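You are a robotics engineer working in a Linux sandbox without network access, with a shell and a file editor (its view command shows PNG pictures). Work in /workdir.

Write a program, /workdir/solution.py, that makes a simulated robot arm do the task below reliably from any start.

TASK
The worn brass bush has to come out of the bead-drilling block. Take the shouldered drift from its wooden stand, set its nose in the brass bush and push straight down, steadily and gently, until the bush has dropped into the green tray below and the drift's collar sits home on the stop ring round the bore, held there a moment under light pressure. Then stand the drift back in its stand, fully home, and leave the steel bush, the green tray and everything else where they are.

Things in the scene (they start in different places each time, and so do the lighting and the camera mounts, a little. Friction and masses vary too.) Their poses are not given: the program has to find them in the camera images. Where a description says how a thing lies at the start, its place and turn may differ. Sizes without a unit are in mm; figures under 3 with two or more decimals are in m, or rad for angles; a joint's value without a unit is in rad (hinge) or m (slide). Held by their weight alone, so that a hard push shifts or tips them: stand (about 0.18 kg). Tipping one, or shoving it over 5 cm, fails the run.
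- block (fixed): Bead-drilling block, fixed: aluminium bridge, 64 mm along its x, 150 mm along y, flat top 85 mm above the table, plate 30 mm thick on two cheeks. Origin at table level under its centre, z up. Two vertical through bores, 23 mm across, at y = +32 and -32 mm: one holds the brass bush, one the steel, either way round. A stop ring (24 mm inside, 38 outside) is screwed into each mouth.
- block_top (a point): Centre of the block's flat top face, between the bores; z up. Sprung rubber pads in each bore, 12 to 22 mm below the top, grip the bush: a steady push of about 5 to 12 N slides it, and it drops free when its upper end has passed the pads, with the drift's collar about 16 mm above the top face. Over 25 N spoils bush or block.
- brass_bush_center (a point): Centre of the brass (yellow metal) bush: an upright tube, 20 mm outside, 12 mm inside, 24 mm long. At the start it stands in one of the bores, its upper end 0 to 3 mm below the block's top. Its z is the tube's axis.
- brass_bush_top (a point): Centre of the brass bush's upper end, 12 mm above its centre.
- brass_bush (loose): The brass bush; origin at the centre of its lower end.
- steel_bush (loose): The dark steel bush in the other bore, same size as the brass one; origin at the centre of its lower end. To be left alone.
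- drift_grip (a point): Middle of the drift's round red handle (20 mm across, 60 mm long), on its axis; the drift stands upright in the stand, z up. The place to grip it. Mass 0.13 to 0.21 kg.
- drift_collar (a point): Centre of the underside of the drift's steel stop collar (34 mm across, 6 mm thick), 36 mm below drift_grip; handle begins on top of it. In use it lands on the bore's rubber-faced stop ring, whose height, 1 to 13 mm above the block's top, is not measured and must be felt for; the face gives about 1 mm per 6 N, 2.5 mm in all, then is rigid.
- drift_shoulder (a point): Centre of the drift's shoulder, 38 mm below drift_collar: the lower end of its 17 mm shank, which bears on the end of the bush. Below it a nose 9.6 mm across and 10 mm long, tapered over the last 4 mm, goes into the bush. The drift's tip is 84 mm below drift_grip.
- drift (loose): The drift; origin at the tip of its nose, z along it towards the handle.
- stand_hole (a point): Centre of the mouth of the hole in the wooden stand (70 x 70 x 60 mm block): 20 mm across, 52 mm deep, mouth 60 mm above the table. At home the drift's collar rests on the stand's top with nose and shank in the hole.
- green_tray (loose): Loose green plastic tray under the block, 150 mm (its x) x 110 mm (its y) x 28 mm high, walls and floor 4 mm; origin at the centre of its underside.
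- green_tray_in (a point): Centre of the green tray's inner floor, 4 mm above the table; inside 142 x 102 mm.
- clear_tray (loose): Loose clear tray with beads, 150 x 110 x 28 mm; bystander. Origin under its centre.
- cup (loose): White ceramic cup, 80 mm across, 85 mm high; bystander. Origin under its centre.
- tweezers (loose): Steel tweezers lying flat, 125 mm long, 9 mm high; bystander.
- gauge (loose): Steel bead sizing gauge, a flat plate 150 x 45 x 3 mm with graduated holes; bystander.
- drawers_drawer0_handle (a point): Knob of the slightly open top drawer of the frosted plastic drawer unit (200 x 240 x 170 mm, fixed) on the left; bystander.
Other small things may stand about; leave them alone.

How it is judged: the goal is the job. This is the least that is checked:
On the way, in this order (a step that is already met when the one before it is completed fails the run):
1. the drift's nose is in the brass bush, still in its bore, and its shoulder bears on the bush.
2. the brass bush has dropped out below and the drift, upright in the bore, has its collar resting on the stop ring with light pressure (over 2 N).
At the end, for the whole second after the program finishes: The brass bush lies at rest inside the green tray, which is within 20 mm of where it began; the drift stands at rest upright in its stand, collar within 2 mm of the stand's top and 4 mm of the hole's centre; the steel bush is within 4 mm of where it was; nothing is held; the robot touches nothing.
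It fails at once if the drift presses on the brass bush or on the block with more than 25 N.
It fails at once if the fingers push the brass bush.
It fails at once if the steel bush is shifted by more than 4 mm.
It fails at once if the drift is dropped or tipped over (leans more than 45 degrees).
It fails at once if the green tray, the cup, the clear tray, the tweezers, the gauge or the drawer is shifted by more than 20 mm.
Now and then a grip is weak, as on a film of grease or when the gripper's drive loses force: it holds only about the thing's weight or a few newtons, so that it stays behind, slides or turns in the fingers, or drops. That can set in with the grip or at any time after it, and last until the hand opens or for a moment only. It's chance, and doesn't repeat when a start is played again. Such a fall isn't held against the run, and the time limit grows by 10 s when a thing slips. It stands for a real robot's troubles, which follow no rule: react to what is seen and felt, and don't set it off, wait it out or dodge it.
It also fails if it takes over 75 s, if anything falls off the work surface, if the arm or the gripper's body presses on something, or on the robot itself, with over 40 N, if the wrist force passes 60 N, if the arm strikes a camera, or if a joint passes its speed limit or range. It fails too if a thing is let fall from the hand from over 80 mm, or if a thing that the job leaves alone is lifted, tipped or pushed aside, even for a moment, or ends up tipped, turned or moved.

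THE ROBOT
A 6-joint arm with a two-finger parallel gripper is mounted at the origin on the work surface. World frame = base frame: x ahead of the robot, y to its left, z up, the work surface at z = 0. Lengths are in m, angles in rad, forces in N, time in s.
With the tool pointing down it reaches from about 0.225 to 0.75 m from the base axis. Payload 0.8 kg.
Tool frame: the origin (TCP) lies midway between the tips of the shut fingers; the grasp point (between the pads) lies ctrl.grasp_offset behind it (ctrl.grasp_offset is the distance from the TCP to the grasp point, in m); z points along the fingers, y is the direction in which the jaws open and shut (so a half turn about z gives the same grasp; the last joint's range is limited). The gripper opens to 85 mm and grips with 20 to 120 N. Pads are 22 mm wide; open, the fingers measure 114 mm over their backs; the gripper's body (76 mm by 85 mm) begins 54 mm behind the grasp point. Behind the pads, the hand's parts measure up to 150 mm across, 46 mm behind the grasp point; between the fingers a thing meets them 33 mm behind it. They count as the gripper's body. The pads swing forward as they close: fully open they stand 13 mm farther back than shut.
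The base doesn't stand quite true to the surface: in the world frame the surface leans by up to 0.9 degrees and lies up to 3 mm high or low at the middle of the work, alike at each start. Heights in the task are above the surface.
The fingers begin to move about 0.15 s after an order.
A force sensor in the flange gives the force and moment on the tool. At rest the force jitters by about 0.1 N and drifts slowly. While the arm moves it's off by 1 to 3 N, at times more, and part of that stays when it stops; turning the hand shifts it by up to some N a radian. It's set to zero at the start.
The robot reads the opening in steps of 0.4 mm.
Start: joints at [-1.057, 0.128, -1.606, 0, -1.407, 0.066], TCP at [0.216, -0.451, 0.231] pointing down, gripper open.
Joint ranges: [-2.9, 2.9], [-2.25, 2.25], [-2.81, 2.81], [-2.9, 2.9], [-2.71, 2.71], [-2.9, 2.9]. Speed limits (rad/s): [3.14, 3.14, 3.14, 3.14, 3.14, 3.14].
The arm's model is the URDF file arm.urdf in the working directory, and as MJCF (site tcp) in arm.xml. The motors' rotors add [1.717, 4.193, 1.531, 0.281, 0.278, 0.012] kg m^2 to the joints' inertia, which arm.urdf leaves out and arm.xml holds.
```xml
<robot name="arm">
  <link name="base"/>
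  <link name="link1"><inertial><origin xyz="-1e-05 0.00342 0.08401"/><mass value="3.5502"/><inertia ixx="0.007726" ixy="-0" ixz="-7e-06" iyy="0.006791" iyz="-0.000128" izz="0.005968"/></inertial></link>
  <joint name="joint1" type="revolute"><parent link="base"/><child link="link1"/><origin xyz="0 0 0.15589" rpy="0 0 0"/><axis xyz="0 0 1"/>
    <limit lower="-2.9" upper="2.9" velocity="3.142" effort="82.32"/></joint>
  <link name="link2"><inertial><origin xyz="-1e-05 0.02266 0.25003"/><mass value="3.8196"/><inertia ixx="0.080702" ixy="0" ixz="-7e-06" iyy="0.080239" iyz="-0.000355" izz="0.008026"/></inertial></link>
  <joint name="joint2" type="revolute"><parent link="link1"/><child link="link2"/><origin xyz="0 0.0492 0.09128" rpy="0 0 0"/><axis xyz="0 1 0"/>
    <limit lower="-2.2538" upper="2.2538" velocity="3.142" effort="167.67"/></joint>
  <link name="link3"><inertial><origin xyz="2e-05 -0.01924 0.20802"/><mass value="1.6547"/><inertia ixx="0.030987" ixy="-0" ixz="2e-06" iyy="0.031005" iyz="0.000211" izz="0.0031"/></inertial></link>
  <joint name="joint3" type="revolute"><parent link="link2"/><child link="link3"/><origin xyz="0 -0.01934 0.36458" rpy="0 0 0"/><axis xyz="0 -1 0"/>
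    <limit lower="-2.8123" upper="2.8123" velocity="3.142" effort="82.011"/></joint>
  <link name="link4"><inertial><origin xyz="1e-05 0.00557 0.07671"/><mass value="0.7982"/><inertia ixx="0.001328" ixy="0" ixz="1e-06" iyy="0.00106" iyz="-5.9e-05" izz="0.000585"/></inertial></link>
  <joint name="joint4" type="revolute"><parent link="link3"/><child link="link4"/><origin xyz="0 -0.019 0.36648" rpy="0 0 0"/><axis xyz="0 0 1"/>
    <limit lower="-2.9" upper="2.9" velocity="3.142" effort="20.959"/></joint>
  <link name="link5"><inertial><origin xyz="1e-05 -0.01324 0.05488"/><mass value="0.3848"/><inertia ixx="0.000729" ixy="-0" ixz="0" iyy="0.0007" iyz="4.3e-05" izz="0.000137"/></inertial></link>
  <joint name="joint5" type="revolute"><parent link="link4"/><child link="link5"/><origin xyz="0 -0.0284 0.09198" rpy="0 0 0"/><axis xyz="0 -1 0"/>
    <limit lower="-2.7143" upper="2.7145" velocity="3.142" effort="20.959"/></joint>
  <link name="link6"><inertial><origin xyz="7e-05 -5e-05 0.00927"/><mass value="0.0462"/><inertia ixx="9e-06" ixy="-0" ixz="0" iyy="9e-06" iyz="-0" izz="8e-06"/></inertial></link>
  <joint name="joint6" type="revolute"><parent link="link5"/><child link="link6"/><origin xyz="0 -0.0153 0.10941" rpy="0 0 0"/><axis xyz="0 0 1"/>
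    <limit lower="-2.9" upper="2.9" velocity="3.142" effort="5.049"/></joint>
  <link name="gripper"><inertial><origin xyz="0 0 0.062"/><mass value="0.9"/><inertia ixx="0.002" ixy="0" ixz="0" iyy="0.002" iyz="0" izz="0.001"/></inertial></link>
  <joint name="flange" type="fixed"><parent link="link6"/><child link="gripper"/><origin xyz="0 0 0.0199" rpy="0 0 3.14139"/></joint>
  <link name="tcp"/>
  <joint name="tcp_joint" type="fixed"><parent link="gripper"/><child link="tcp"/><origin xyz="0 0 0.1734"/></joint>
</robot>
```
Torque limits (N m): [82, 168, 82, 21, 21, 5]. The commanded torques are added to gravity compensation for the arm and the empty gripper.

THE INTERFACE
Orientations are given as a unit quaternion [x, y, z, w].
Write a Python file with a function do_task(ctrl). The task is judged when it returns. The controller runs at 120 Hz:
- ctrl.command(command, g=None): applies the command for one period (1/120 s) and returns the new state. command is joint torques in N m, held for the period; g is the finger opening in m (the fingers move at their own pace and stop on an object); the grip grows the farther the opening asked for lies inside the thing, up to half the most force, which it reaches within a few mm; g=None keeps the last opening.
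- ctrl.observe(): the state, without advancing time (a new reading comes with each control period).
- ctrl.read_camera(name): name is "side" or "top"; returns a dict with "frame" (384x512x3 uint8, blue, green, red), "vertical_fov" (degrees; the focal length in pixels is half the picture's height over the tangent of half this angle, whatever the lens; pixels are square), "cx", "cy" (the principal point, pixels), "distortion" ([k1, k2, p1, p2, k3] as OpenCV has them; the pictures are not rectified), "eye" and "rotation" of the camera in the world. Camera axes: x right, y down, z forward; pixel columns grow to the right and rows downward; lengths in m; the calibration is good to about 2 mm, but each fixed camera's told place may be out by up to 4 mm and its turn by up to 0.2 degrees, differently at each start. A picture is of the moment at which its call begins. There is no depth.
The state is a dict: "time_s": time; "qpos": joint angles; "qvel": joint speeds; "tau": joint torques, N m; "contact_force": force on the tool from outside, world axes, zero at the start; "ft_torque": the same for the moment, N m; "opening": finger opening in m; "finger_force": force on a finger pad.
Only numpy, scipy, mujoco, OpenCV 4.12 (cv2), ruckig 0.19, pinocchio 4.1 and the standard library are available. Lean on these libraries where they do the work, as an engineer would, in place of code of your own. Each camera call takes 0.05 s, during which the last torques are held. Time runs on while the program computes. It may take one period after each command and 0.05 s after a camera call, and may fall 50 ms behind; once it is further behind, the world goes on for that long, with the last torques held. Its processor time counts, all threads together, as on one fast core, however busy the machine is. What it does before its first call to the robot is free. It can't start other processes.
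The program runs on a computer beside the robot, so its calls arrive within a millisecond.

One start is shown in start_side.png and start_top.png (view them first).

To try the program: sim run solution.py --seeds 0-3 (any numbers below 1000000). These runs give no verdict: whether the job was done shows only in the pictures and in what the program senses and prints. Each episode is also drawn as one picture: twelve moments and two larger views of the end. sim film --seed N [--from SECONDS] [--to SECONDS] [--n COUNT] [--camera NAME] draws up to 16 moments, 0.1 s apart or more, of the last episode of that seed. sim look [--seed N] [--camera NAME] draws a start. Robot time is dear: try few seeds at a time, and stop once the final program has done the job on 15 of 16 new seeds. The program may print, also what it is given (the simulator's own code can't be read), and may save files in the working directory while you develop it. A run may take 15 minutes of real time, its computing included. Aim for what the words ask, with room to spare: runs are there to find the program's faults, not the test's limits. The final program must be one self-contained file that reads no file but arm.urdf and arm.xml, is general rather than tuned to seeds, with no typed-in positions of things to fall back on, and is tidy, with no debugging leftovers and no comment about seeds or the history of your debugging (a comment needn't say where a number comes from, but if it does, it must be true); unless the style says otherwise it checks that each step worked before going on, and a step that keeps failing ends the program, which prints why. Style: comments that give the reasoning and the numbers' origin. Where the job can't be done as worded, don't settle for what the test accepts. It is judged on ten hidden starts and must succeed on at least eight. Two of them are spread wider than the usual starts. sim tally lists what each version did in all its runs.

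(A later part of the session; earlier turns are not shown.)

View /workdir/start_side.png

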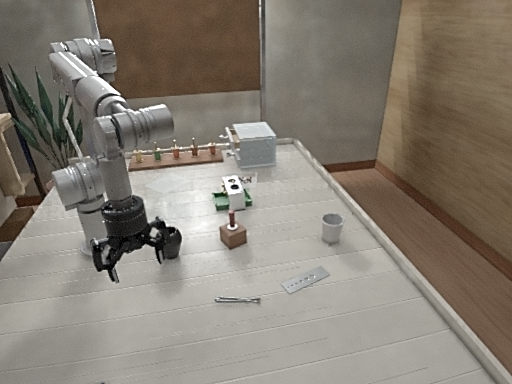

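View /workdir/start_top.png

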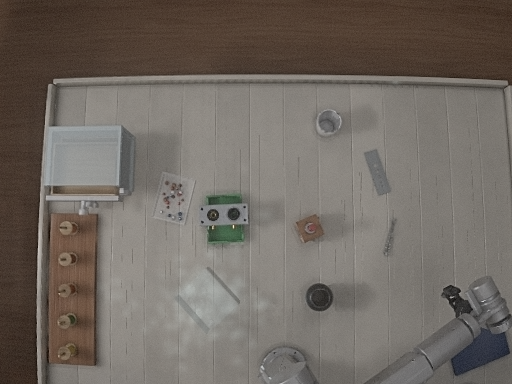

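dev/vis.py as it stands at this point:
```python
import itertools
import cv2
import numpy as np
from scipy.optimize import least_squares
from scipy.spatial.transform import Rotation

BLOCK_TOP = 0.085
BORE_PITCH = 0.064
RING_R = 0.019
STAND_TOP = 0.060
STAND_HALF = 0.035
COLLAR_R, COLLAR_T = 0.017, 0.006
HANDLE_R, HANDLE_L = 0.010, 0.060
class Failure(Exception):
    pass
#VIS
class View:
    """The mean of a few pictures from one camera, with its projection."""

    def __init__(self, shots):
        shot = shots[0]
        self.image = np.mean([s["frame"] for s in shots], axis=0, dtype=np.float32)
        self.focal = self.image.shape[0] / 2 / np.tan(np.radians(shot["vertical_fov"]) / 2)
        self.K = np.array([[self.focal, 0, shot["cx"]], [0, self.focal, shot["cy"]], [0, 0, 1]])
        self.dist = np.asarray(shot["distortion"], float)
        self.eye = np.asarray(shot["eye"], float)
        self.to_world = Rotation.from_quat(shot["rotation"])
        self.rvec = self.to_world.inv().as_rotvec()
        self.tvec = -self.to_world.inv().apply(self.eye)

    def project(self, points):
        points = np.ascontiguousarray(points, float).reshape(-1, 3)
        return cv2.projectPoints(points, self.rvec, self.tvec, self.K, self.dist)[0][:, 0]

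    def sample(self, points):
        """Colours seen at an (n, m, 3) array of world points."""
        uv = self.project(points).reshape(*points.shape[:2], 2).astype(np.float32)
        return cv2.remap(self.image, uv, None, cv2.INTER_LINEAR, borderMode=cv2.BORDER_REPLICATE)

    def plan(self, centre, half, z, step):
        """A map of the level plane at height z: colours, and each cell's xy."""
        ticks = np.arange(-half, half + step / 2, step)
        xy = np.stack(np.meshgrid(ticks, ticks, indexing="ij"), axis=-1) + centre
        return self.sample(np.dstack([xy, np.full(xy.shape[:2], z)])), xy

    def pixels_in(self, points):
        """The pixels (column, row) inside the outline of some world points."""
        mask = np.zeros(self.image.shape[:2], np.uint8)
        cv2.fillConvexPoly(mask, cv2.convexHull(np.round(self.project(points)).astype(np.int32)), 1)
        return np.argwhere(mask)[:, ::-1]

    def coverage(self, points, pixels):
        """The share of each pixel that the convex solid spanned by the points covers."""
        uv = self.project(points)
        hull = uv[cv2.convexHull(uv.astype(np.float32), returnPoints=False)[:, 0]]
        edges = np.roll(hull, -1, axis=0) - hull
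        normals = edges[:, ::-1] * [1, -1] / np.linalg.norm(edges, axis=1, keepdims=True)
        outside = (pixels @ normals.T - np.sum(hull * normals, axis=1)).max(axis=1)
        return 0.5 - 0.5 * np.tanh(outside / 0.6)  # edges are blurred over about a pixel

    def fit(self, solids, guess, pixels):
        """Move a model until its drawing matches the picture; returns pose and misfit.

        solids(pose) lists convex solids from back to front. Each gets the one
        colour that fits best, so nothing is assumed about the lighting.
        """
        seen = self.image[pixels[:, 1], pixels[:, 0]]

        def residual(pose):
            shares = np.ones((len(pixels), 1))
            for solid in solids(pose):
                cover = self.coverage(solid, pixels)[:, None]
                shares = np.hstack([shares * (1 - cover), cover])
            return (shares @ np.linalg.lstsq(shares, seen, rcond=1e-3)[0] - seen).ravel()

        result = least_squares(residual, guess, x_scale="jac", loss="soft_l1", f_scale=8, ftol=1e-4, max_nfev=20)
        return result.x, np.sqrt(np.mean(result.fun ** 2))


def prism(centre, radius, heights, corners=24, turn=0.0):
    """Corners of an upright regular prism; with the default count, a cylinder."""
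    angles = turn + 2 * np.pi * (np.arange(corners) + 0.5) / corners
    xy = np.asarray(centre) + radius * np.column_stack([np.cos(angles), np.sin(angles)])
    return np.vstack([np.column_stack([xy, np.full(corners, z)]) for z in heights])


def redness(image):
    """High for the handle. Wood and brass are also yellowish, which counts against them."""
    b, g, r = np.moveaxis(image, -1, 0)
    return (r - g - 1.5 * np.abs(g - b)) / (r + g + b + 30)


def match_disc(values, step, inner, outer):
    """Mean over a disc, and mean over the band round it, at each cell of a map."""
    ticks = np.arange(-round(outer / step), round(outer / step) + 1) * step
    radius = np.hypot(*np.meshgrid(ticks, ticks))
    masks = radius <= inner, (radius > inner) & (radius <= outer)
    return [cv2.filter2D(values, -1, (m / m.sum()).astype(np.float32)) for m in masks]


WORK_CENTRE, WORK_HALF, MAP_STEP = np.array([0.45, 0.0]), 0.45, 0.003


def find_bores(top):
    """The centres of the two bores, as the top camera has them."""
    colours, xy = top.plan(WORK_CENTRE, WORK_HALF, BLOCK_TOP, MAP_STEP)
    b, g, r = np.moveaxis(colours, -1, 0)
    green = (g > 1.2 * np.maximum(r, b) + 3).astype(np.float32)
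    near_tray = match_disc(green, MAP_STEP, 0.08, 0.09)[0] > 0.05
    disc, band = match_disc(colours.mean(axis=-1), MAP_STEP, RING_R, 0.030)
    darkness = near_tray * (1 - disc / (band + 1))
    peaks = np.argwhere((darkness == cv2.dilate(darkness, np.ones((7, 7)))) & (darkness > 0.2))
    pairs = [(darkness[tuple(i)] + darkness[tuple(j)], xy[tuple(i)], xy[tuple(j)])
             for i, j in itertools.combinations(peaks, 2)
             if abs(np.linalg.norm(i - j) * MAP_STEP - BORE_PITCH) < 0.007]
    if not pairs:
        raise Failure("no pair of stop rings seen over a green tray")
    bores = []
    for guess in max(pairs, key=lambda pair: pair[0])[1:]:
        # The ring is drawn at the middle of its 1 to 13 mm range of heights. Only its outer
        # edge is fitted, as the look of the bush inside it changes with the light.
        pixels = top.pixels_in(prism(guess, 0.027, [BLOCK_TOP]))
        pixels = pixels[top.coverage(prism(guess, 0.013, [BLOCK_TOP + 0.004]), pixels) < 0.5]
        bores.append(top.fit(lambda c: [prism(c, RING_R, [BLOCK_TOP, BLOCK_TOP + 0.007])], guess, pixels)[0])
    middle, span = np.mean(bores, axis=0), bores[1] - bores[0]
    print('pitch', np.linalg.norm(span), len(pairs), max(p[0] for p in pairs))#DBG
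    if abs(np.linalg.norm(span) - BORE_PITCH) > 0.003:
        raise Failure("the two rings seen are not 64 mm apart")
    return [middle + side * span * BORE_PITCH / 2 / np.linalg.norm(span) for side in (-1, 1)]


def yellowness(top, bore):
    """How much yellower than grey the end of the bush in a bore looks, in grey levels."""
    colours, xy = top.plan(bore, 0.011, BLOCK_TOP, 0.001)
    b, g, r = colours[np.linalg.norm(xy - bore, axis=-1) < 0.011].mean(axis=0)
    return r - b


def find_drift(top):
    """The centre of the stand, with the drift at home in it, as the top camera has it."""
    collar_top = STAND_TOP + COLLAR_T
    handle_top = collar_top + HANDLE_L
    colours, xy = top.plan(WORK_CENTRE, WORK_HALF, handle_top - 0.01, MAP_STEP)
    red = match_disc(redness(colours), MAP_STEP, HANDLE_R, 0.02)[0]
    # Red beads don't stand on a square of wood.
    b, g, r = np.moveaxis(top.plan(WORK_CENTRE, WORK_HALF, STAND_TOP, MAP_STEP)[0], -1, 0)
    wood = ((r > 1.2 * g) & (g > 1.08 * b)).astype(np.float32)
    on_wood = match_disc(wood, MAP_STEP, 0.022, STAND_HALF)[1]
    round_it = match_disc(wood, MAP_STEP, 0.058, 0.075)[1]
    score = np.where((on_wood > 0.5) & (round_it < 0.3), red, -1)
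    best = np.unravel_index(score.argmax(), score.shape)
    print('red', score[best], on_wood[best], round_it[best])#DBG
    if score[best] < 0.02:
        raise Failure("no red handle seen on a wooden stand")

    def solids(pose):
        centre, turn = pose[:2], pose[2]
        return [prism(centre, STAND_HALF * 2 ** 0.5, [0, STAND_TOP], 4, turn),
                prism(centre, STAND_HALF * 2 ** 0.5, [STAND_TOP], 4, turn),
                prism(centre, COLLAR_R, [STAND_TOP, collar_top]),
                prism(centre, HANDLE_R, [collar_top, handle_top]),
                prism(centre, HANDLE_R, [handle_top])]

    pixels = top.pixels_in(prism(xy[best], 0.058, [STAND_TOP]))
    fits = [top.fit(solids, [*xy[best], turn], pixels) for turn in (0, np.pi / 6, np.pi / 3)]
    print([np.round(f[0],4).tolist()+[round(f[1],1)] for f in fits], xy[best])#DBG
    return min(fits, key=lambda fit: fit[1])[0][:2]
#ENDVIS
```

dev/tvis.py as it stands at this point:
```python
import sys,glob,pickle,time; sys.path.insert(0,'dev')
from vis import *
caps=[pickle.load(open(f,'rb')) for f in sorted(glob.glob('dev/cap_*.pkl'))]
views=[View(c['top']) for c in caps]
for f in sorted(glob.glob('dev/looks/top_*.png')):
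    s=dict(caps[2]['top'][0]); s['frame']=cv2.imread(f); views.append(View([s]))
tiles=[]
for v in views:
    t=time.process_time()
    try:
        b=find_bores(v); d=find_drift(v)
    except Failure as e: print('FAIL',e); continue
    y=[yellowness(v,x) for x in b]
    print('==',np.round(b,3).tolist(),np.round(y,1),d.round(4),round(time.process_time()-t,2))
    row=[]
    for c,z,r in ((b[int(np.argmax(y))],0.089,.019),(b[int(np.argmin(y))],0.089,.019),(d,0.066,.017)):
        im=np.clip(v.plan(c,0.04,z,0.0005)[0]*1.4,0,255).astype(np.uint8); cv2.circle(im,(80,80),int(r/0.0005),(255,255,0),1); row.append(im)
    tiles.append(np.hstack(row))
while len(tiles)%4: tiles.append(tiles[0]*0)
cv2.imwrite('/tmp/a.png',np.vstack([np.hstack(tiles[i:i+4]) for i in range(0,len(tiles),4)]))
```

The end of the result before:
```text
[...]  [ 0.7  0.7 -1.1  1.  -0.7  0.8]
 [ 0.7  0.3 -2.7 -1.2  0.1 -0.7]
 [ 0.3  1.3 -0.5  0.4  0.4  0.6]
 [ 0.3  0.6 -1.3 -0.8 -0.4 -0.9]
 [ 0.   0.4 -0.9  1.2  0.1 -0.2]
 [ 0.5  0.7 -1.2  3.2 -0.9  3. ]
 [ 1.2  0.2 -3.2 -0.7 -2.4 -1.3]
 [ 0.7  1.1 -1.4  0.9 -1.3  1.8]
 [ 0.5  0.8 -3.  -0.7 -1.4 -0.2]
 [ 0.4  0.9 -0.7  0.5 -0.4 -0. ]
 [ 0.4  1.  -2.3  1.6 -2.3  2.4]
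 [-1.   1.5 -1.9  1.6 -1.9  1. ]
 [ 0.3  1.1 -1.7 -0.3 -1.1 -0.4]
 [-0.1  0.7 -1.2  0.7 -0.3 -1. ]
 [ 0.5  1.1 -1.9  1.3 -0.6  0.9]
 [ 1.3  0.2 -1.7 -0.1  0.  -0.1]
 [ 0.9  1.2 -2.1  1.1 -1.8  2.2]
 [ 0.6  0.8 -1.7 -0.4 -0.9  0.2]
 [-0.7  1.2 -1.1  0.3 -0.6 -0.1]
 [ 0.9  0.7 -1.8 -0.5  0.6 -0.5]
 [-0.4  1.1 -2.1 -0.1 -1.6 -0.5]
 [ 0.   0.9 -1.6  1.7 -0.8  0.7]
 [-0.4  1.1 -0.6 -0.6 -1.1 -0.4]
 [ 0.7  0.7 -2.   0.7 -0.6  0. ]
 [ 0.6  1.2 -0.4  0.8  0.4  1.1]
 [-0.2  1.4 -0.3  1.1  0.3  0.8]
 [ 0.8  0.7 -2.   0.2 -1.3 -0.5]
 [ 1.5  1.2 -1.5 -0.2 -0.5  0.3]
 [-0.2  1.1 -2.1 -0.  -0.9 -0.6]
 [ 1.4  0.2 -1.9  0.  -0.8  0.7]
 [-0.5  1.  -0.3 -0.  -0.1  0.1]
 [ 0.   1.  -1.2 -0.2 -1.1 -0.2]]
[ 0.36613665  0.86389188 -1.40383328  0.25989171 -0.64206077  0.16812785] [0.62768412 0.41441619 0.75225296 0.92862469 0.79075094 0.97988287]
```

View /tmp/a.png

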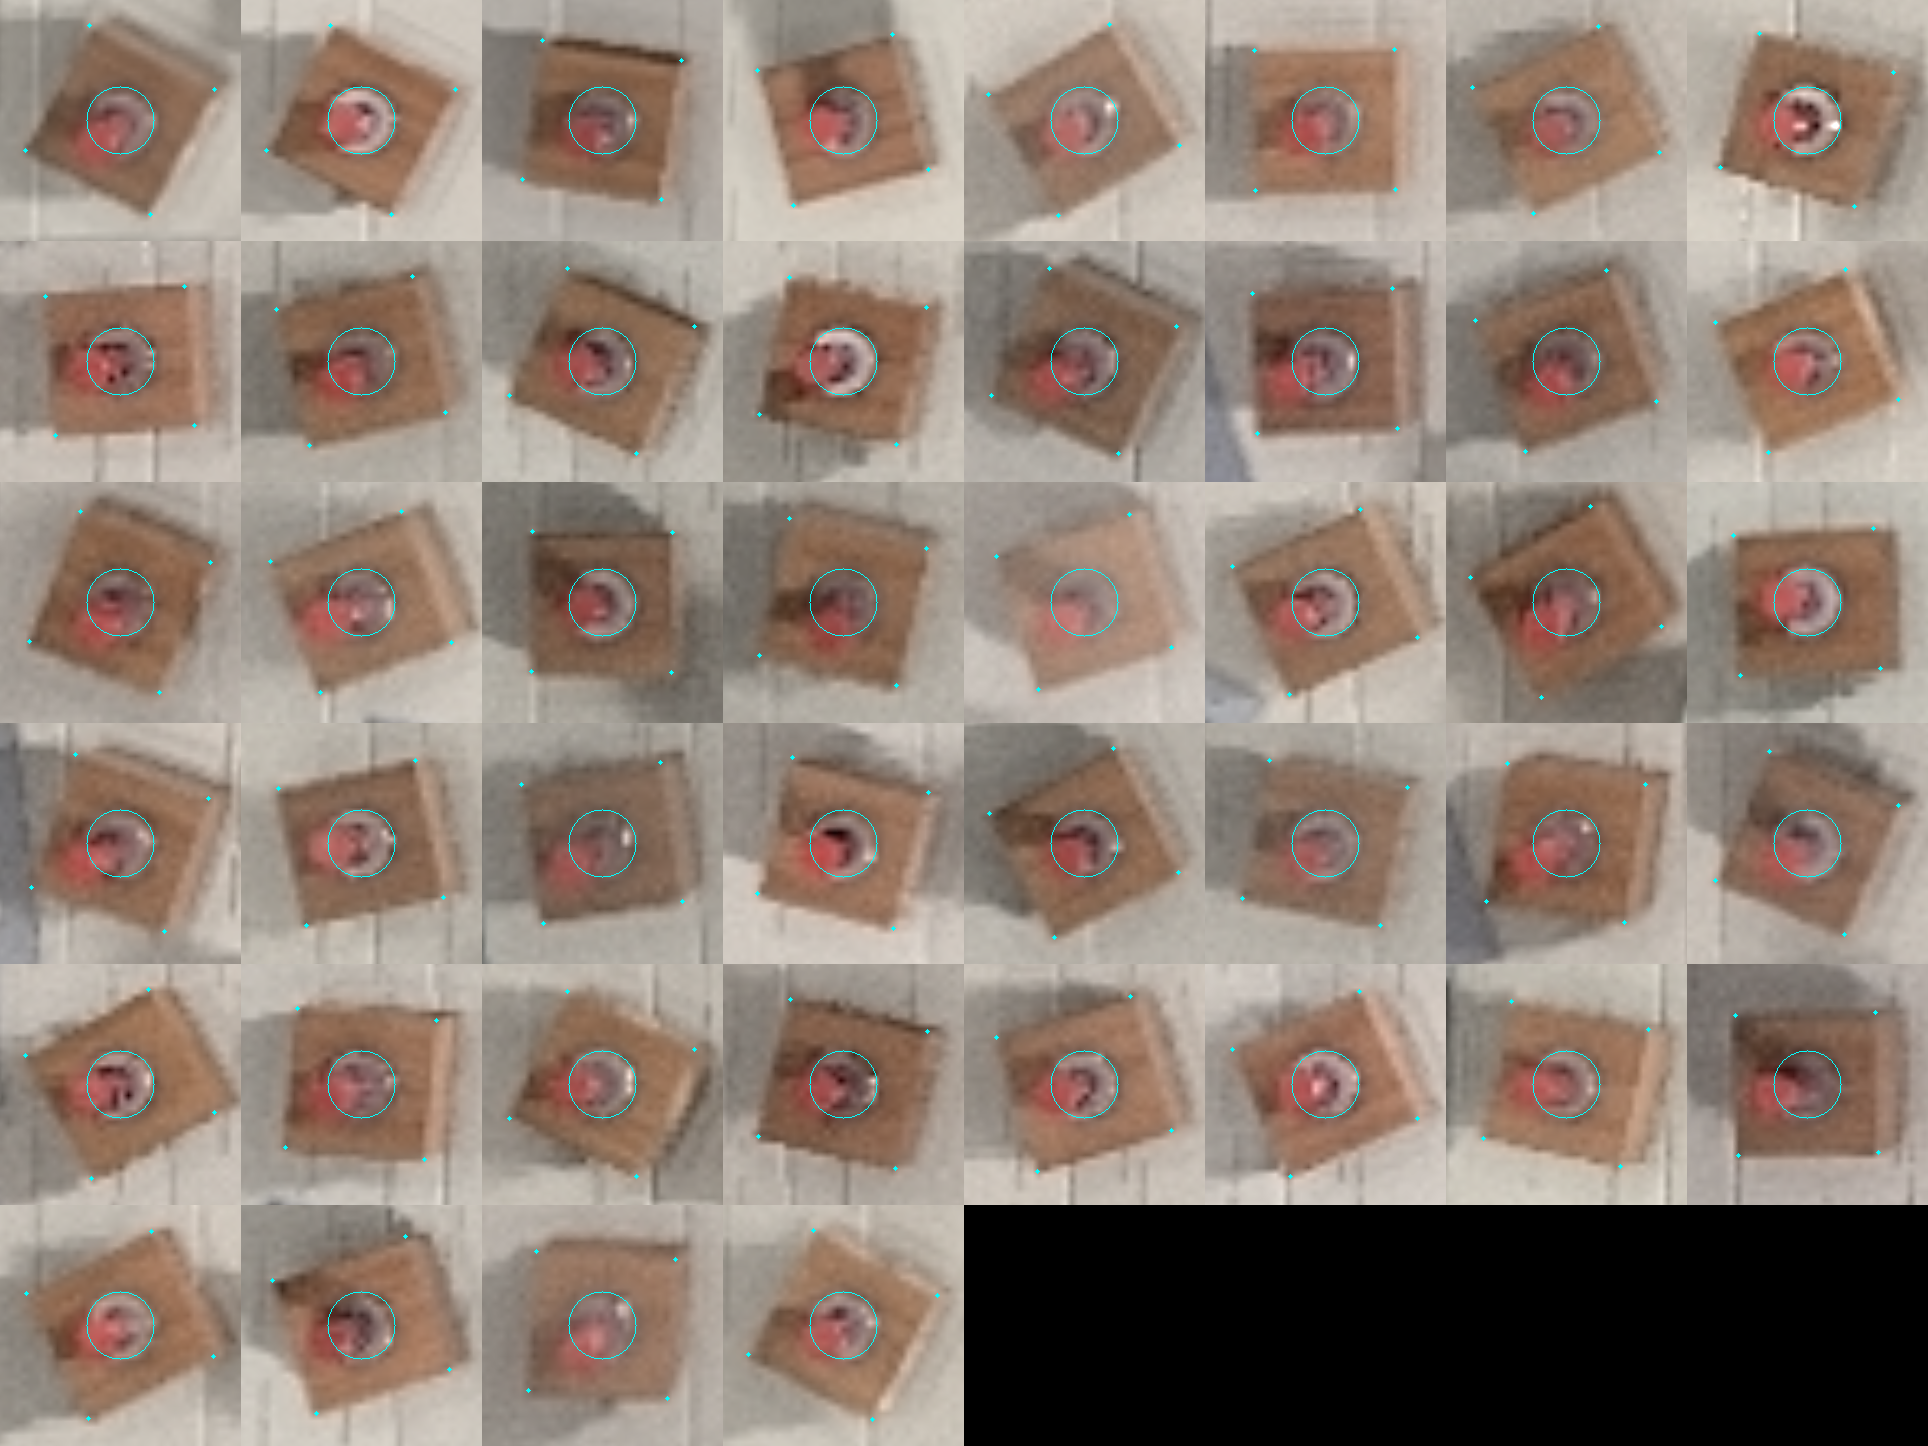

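```bash
cd /workdir; python3 - <<'E'
s=open('dev/vis.py').read()
s=s.replace('''    def fit(self, solids, guess, pixels):''','''    def chroma(self):
        """Colour without brightness, in percent, which shadows leave nearly alone."""
        b, g, r = np.moveaxis(self.image, -1, 0)
        luma = 0.299 * r + 0.587 * g + 0.114 * b
        return 100 * np.dstack([r - luma, b - luma]) / (cv2.GaussianBlur(luma, (0, 0), 1.0)[..., None] + 1)

    def fit(self, image, solids, guess, pixels):''').replace("seen = self.image[pixels","seen = image[pixels")
s=s.replace("top.fit(lambda c: [prism(c, RING_R, [BLOCK_TOP, BLOCK_TOP + 0.007])], guess, pixels)[0])","top.fit(top.image, lambda c: [prism(c, RING_R, [BLOCK_TOP, BLOCK_TOP + 0.007])],\n                             guess, pixels)[0])")
s=s.replace("0.058, [STAND_TOP]))\n    fits = [top.fit(solids","0.066, [STAND_TOP]))\n    chroma = top.chroma()\n    fits = [top.fit(chroma, solids")
s='\n'.join(l for l in s.split('\n') if '#DBG' not in l)
open('dev/vis.py','w').write(s)
open('dev/e1.py','w').write(s+'''
import mujoco, pickle, time
from ruckig import Ruckig, InputParameter, Trajectory, Synchronization
DT=1/120
class Arm:
    def __init__(s,ctrl):
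        s.ctrl=ctrl; s.m=mujoco.MjModel.from_xml_path('arm.xml'); s.m.opt.gravity[:]=0; s.d=mujoco.MjData(s.m)
        s.state=ctrl.observe(); s.q=s.state['qpos'].copy(); s.v=np.zeros(6); s.I=np.zeros(6); s.g=None
        p,R,J=s.kin(s.q); s.pose=np.r_[p,np.arctan2(R[1,0],R[0,0])]; s.log=[]; s.tag=''
    def kin(s,q):
        s.d.qpos[:]=q; mujoco.mj_kinematics(s.m,s.d); mujoco.mj_comPos(s.m,s.d)
        J=np.zeros((6,6)); mujoco.mj_jacSite(s.m,s.d,J[:3],J[3:],0)
        return s.d.site_xpos[0].copy(), s.d.site_xmat[0].reshape(3,3).copy(), J
    def step(s,pose=None):
        if pose is not None: s.pose=np.array(pose,float)
        Rd=Rotation.from_euler('xz',[np.pi,s.pose[3]]).as_matrix()
        q=s.q.copy()
        for _ in range(2):
            p,R,J=s.kin(q); q+=np.linalg.solve(J,np.r_[s.pose[:3]-p,Rotation.from_matrix(Rd@R.T).as_rotvec()])
        v=(q-s.q)/DT; a=np.clip((v-s.v)/DT,-15,15)
        e=s.q-s.state['qpos']; ev=(v+s.v)/2-s.state['qvel']
        w=28; s.I+=e*DT
        s.d.qpos[:]=s.state['qpos']; s.d.qvel[:]=s.state['qvel']; s.d.qacc[:]=a+w*w*(e+6*s.I)+1.7*w*ev
        mujoco.mj_inverse(s.m,s.d); tau=s.d.qfrc_inverse.copy()
        s.q,s.v=q,v
        s.state=s.ctrl.command(tau,s.g)
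        s.log.append(dict(s.state,cmd=tau,qr=q,pose=s.pose.copy(),p=s.kin(s.state['qpos'])[0],g=s.g or 0.085,tag=s.tag))
    def wait(s,t):
        for _ in range(round(t/DT)): s.step()
    def move(s,goal,v=0.35):
        i=InputParameter(4); i.current_position=s.pose; i.target_position=list(goal); i.max_velocity=[v]*3+[1.5]; i.max_acceleration=[1.0]*3+[5]; i.max_jerk=[8]*3+[40]; i.synchronization=Synchronization.Phase
        tr=Trajectory(4); Ruckig(4).calculate(i,tr)
        for t in np.arange(DT,tr.duration+DT,DT): s.step(tr.at_time(min(t,tr.duration))[0])
    def force(s,n): return np.mean([l['contact_force'] for l in s.log[-n:]],0)
def do_task(ctrl):
    top=View([ctrl.read_camera('top') for _ in range(4)])
    bores=find_bores(top); d=find_drift(top); b=max(bores,key=lambda b:yellowness(top,b))
    a=Arm(ctrl); print(a.pose,d,b,a.state['time_s'])
    pics=[]
    try:
        y0=round(a.pose[3]/(np.pi/2))*np.pi/2
        a.g=0.05; a.tag='go'; a.wait(0.3); a.move([*d,0.16,y0]); a.move([*d,0.0823,y0],0.1)
        c=d.copy()
        for k,yaw in enumerate((y0,y0+np.pi/2,y0)):
            a.tag='turn%d'%k; a.move([*c,0.0823,yaw]); a.wait(0.5); f0=a.force(24); a.tag='touch%d'%k
            ax=np.array([-np.sin(yaw),np.cos(yaw)])
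            while a.g>0.017:
                a.g-=0.008*DT; a.step(); f=(a.force(5)-f0)[:2]@ax
                if abs(f)>0.35 or a.state['finger_force']>1: break
            w=a.state['opening']; print('touch',w,f,a.g,a.state['finger_force'])
            c=c+np.sign(f)*ax*(w-0.02)/2
            a.g=0.04; a.wait(0.5)
        print('offset',c-d)
        a.move([*c,0.0823,y0]); a.wait(.3); a.tag='grip'; a.g=0.024; a.wait(0.6); a.g=0.005; a.wait(0.8)
        pics.append([ctrl.read_camera(n) for n in('top','side')])
        a.tag='lift'; a.move([*c,0.11,y0],0.05); a.wait(0.5); a.move([*c,0.2,y0],0.2); a.wait(0.5)
        pics.append([ctrl.read_camera(n) for n in('top','side')])
        mid=np.mean(bores,0)+c-d; a.tag='carry'
        a.move([*mid,0.2,y0]); a.move([*mid,0.17,y0],0.1); a.wait(0.5); f0=a.force(24); a.tag='top'
        pics.append([ctrl.read_camera(n) for n in('top','side')])
        while a.pose[2]>0.14 and (a.force(3)-f0)[2]<3: a.step(a.pose-[0,0,0.008*DT,0])
        print('top',a.log[-1]['p']); a.wait(0.4)
        a.tag='back'; a.move([*mid,0.2,y0],0.1)
    finally:
        pickle.dump((a.log,pics),open('dev/log_e1.pkl','wb'))
''')
E
sim run dev/e1.py --seeds 1; python3 -c "import matplotlib; print(matplotlib.__version__)"
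```

```text
seed 1: ran (23.72 s, 0.42 s of it while the program computed)
  peaks (forces smoothed over 0.04 s; joint_speed as a share of its limit): {'wrist_N': 4.05, 'joint_speed': 0.47}
  printed:
    [ 0.21633406 -0.45041244  0.23066357 -1.12304871] [ 0.43337687 -0.11364713] [0.46686203 0.20807909] 0.55
    touch 0.033659999999999995 -0.35239419784552584 0.03240000000000011 0.0
    touch 0.038148 -0.3745095798032638 0.036733333333333354 0.259924940764904
    touch 0.039644 0.41469035040815866 0.03820000000000001 0.2826614398509264
    offset [ 0.002992 -0.009074]
    top [0.45993894 0.22940538 0.15532121]
seed 1 drawn, picture: /workdir/pics/film_5_1.png
1 run
Traceback (most recent call last):
  File "<string>", line 1, in <module>
    import matplotlib; print(matplotlib.__version__)
    ^^^^^^^^^^^^^^^^^
ModuleNotFoundError: No module named 'matplotlib'
```

```bash
cd /workdir; cat > dev/plot.py <<'E'
import pickle,sys,numpy as np,cv2
def plot(log,t0=0,t1=1e9,out='/tmp/p.png'):
    log=[l for l in log if t0<=l['time_s']<=t1]
    G=lambda k:np.array([l[k] for l in log]); t=G('time_s')
    P=[('F',G('contact_force')),('M',G('ft_torque')),('err mm',(G('p')-G('pose')[:,:3])*1e3),('z',G('p')[:,2:]*1e3),('open,g',np.c_[G('opening'),G('g')]*1e3),('ff',G('finger_force')[:,None]),('cmd',G('cmd'))]
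    W,H=1800,210; im=np.full((H*len(P),W,3),255,np.uint8); X=60+(t-t[0])/(t[-1]-t[0])*(W-70)
    cols=[(0,0,255),(0,160,0),(255,0,0),(0,160,200),(200,0,200),(0,0,0)]
    for i,(n,y) in enumerate(P):
        lo,hi=y.min(),y.max()+1e-6; Y=lambda v:i*H+H-10-(v-lo)/(hi-lo)*(H-25)
        for v in np.linspace(lo,hi,5): cv2.line(im,(60,int(Y(v))),(W,int(Y(v))),(225,225,225)); cv2.putText(im,'%.2f'%v,(0,int(Y(v))+4),0,.42,(0,0,0))
        for j in range(y.shape[1]): cv2.polylines(im,[np.c_[X,Y(y[:,j])].astype(np.int32)],False,cols[j],1)
        cv2.putText(im,n,(70,i*H+14),0,.5,(0,0,0))
    for s in range(int(t[0])+1,int(t[-1])+1): x=int(np.interp(s,t,X)); cv2.putText(im,str(s),(x,H*4),0,.4,(0,0,0))
    for k in range(1,len(log)):
        if log[k]['tag']!=log[k-1]['tag']: cv2.line(im,(int(X[k]),0),(int(X[k]),len(im)),(190,190,190)); cv2.putText(im,log[k]['tag'],(int(X[k]),H*3+25+(k%4)*14),0,.42,(0,0,0))
    cv2.imwrite(out,im)
if __name__=='__main__': plot(pickle.load(open(sys.argv[1],'rb'))[0],*map(float,sys.argv[2:]))
E
python3 dev/plot.py dev/log_e1.pkl; python3 -c "
import pickle,cv2,numpy as np
log,p=pickle.load(open('dev/log_e1.pkl','rb'))
cv2.imwrite('/tmp/a.png',np.vstack([np.hstack([cv2.resize(x[0]['frame'][130:330,150:400],None,fx=3,fy=3,interpolation=2),cv2.resize(x[1]['frame'][70:270,130:330],None,fx=3,fy=3,interpolation=2)]) for x in p]))
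"
```

View /tmp/p.png

View /tmp/a.png

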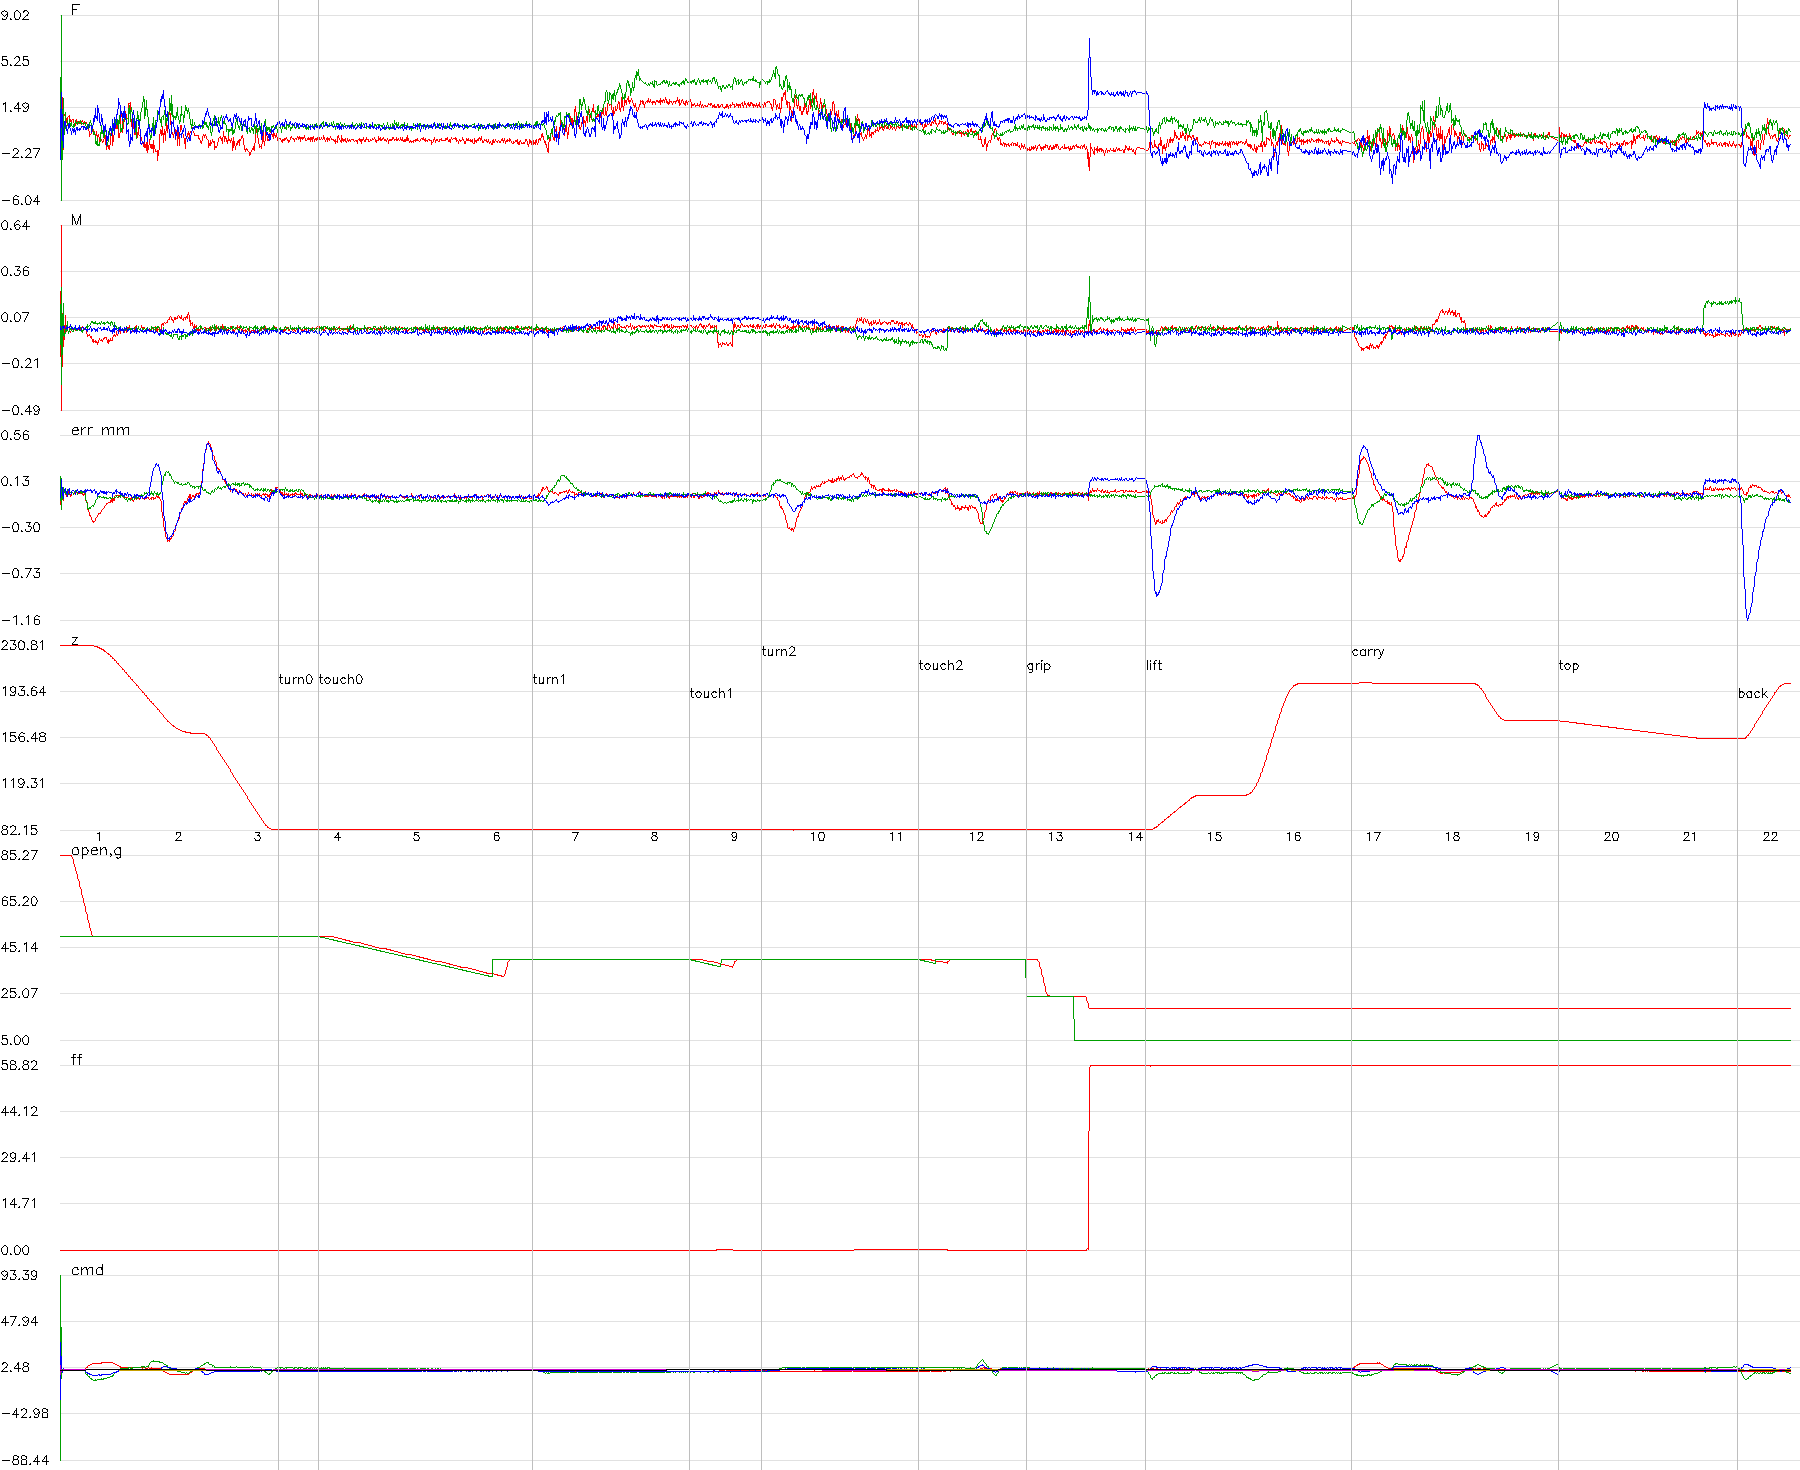

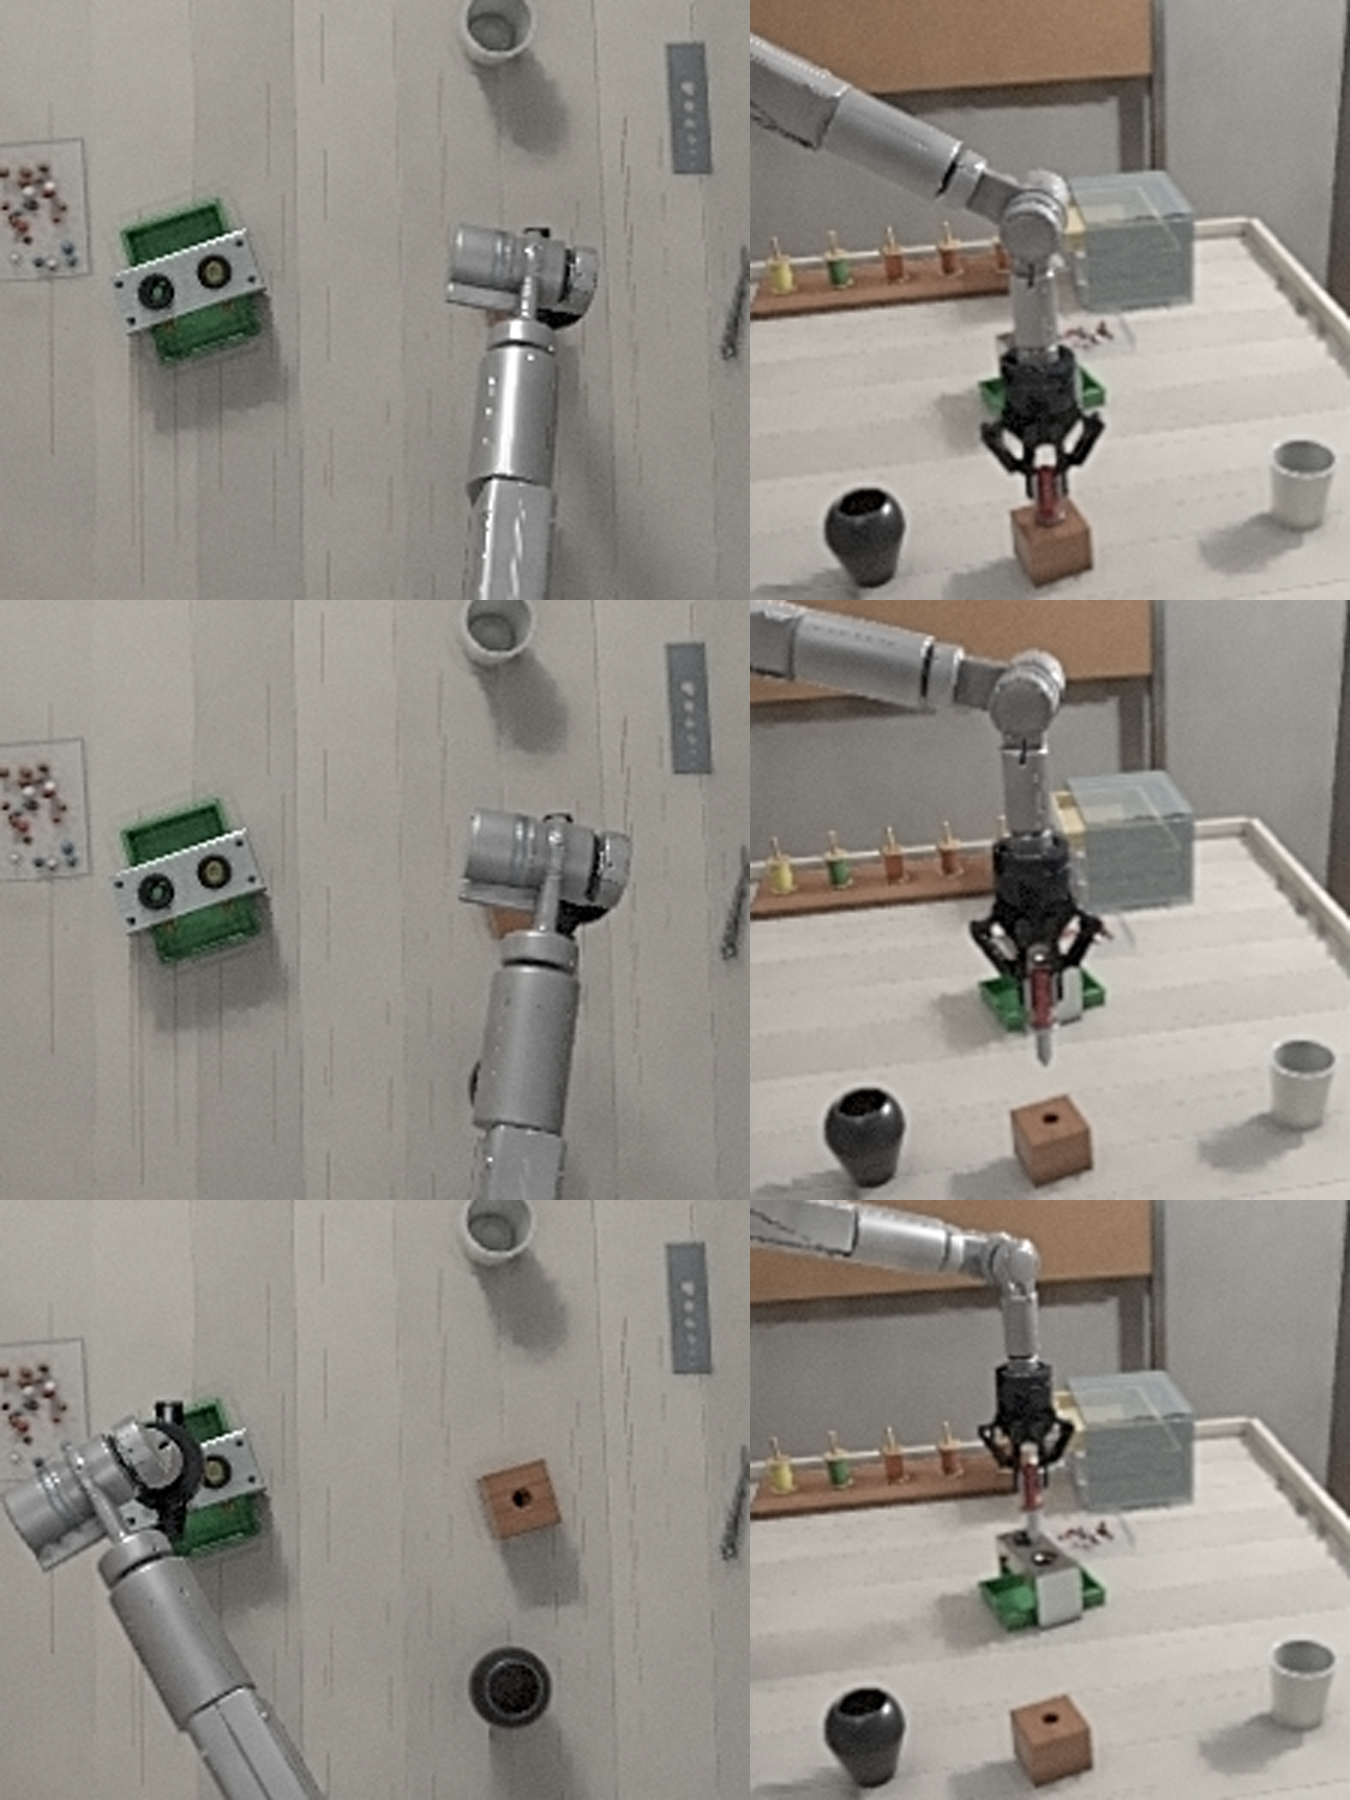

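```bash
cd /workdir; python3 -c "
import pickle,numpy as np
np.set_printoptions(precision=3,suppress=True,linewidth=200)
log,p=pickle.load(open('dev/log_e1.pkl','rb'))
for a,b,st in ((8.75,9.15,2),(13.55,13.75,2),(21.35,21.6,2)):
  for l in log[::st]:
    if a<l['time_s']<b: print('%.3f'%l['time_s'],'%.1f %.2f %.3f'%(l['opening']*1e3,l['g']*1e3,l['finger_force']),l['contact_force'],l['ft_torque'],l['p']*1e3)
  print()
for a,b in ((4,6.5),(14.9,15.4),(16.3,16.8),(19,19.4),(19.7,21.3)):
  L=[l for l in log if a<l['time_s']<b]
  print(a,*[f([l[k] for l in L],0) for k in ('contact_force','ft_torque') for f in (np.mean,np.std)])
import mujoco
m=mujoco.MjModel.from_xml_path('arm.xml'); d=mujoco.MjData(m)
A=[];B=[]
for l,n in zip(log[100:-1:10],log[101::10]):
  if abs(l['qvel']).max()>0.01: continue
  c=[]
  for g in np.eye(3):
    m.opt.gravity[:]=g; d.qpos[:]=l['qpos']; d.qvel[:]=0; mujoco.mj_forward(m,d); c.append(d.qfrc_bias.copy())
  A.append(np.array(c).T); B.append(l['tau']-l['cmd'])
print(np.linalg.lstsq(np.vstack(A),np.hstack(B),rcond=None))
"
```

```text
8.758 38.9 37.73 0.000 [1.687 3.655 0.33 ] [ 0.005 -0.013  0.093] [ 426.565 -113.663   82.317]
8.775 38.9 37.60 0.000 [ 1.54   3.645 -0.105] [ 0.023 -0.018  0.069] [ 426.553 -113.666   82.307]
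8.792 38.9 37.47 0.000 [1.664 3.903 0.206] [ 0.013 -0.022  0.06 ] [ 426.552 -113.649   82.3  ]
8.808 38.5 37.33 0.000 [1.729 3.937 0.205] [ 0.022 -0.014  0.072] [ 426.574 -113.676   82.314]
8.825 38.5 37.20 0.000 [1.551 3.632 0.249] [ 0.027 -0.002  0.068] [ 426.571 -113.666   82.3  ]
8.842 38.5 37.07 0.207 [1.698 3.331 0.575] [-0.049 -0.011  0.061] [ 426.548 -113.68    82.297]
8.858 38.1 36.93 0.224 [1.513 2.999 0.68 ] [-0.077 -0.024  0.077] [ 426.592 -113.686   82.328]
8.875 38.1 36.80 0.235 [1.665 3.216 0.875] [-0.085 -0.028  0.064] [ 426.564 -113.698   82.307]
8.892 37.8 40.00 0.280 [1.764 2.798 0.855] [-0.105 -0.016  0.063] [ 426.556 -113.704   82.313]
8.908 37.8 40.00 0.261 [1.628 3.127 0.707] [-0.079 -0.01   0.062] [ 426.578 -113.714   82.32 ]
8.925 37.8 40.00 0.261 [1.414 3.146 0.81 ] [-0.091 -0.027  0.06 ] [ 426.564 -113.716   82.31 ]
8.942 37.4 40.00 0.261 [1.463 2.999 0.99 ] [-0.092 -0.021  0.058] [ 426.565 -113.71    82.319]
8.958 37.4 40.00 0.257 [1.465 3.304 0.727] [-0.077 -0.016  0.061] [ 426.569 -113.722   82.327]
8.975 37.4 40.00 0.263 [1.411 3.249 0.696] [-0.091 -0.014  0.056] [ 426.556 -113.711   82.31 ]
8.992 37.0 40.00 0.260 [1.681 3.394 0.73 ] [-0.084 -0.028  0.055] [ 426.562 -113.704   82.318]
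9.008 37.0 40.00 0.260 [1.516 3.141 0.847] [-0.081 -0.023  0.057] [ 426.562 -113.712   82.312]
9.025 37.0 40.00 0.262 [1.735 3.197 0.751] [-0.105 -0.011  0.037] [ 426.551 -113.7     82.301]
9.042 37.4 40.00 0.000 [1.697 3.775 0.246] [ 0.027 -0.031  0.068] [ 426.566 -113.708   82.322]
9.058 38.9 40.00 0.000 [1.466 3.944 0.172] [ 0.04  -0.012  0.061] [ 426.539 -113.686   82.296]
9.075 39.6 40.00 0.000 [1.658 3.352 0.398] [ 0.013 -0.019  0.066] [ 426.565 -113.695   82.323]
9.092 40.0 40.00 0.000 [1.698 3.695 0.211] [ 0.026 -0.009  0.062] [ 426.552 -113.696   82.294]
9.108 40.0 40.00 0.000 [1.728 3.351 0.158] [ 0.024 -0.004  0.06 ] [ 426.553 -113.678   82.284]
9.125 40.0 40.00 0.000 [1.468 3.724 0.363] [ 0.016 -0.015  0.043] [ 426.563 -113.694   82.316]
9.142 40.0 40.00 0.000 [1.853 3.781 0.419] [ 0.035 -0.011  0.062] [ 426.54  -113.68    82.288]

13.558 18.7 5.00 58.627 [-1.997 -0.308  2.516] [-0.008  0.069 -0.027] [ 436.413 -122.728   82.46 ]
13.575 18.7 5.00 58.625 [-2.197 -0.233  2.844] [-0.007  0.046 -0.   ] [ 436.406 -122.719   82.442]
13.592 18.7 5.00 58.627 [-1.788 -0.469  2.86 ] [-0.01   0.063 -0.023] [ 436.407 -122.734   82.461]
13.608 18.7 5.00 58.626 [-1.806 -0.279  2.632] [-0.006  0.064 -0.018] [ 436.402 -122.725   82.441]
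13.625 18.7 5.00 58.626 [-1.679 -0.192  2.78 ] [-0.018  0.051 -0.02 ] [ 436.419 -122.726   82.456]
13.642 18.7 5.00 58.626 [-2.014 -0.29   2.578] [ 0.002  0.069 -0.025] [ 436.415 -122.737   82.452]
13.658 18.7 5.00 58.626 [-2.083 -0.22   2.685] [ 0.001  0.052 -0.017] [ 436.41  -122.714   82.449]
13.675 18.7 5.00 58.627 [-2.12  -0.381  2.756] [-0.009  0.066 -0.01 ] [ 436.396 -122.732   82.44 ]
13.692 18.7 5.00 58.626 [-1.957 -0.227  2.711] [-0.013  0.066 -0.017] [ 436.422 -122.732   82.46 ]
13.708 18.7 5.00 58.626 [-2.032 -0.376  2.603] [ 0.007  0.059 -0.009] [ 436.403 -122.743   82.449]
13.725 18.7 5.00 58.626 [-2.046 -0.185  2.595] [-0.008  0.057 -0.032] [ 436.417 -122.726   82.455]
13.742 18.7 5.00 58.626 [-1.827 -0.445  2.779] [-0.004  0.061 -0.025] [ 436.394 -122.72    82.445]

21.358 18.7 5.00 58.750 [-1.423 -0.503  1.243] [-0.034  0.165 -0.016] [459.95  229.411 155.33 ]
21.375 18.7 5.00 58.750 [-1.474 -0.788  1.399] [-0.03   0.16  -0.022] [459.936 229.412 155.335]
21.392 18.7 5.00 58.750 [-1.514 -0.682  1.515] [-0.037  0.169 -0.006] [459.949 229.409 155.339]
21.408 18.7 5.00 58.750 [-1.344 -0.555  1.242] [-0.041  0.166  0.001] [459.953 229.41  155.344]
21.425 18.7 5.00 58.750 [-1.332 -0.628  1.592] [-0.035  0.155 -0.006] [459.938 229.414 155.313]
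21.442 18.7 5.00 58.750 [-1.668 -0.59   1.443] [-0.037  0.161  0.001] [459.946 229.406 155.342]
21.458 18.7 5.00 58.750 [-1.631 -0.487  1.596] [-0.037  0.153  0.009] [459.95  229.418 155.343]
21.475 18.7 5.00 58.750 [-1.345 -0.414  1.661] [-0.027  0.162 -0.008] [459.944 229.421 155.34 ]
21.492 18.7 5.00 58.750 [-1.536 -0.588  1.424] [-0.032  0.168 -0.016] [459.95  229.383 155.33 ]
21.508 18.7 5.00 58.750 [-1.463 -0.786  1.435] [-0.032  0.161 -0.01 ] [459.952 229.4   155.338]
21.525 18.7 5.00 58.750 [-1.371 -0.621  1.544] [-0.039  0.163 -0.009] [459.946 229.406 155.343]
21.542 18.7 5.00 58.751 [-1.383 -0.678  1.47 ] [-0.03   0.16  -0.023] [459.951 229.417 155.346]
21.558 18.7 5.00 58.751 [-1.403 -0.634  1.546] [-0.032  0.166 -0.015] [459.949 229.411 155.328]
21.575 18.7 5.00 58.750 [-1.651 -0.616  1.441] [-0.037  0.156 -0.007] [459.961 229.406 155.339]
21.592 18.7 5.00 58.751 [-1.285 -0.578  1.578] [-0.044  0.168 -0.013] [459.946 229.395 155.322]

4 [-1.192  0.001 -0.074] [0.142 0.134 0.133] [ 0.002  0.006 -0.019] [0.008 0.008 0.008]
14.9 [-1.454  0.29  -2.212] [0.132 0.181 0.131] [ 0.006  0.001 -0.024] [0.008 0.01  0.009]
16.3 [-1.262 -0.427 -2.134] [0.133 0.121 0.139] [-0.001  0.001 -0.019] [0.009 0.009 0.009]
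19 [-0.82  -0.866 -2.178] [0.134 0.147 0.123] [-0.002 -0.001 -0.006] [0.009 0.008 0.008]
19.7 [-1.215 -0.846 -1.859] [0.301 0.34  0.646] [-0.004  0.003 -0.016] [0.012 0.022 0.01 ]
(array([ 0.125, -0.007, -9.809]), array([0.459]), np.int32(3), array([22.731, 16.606, 13.846]))
```

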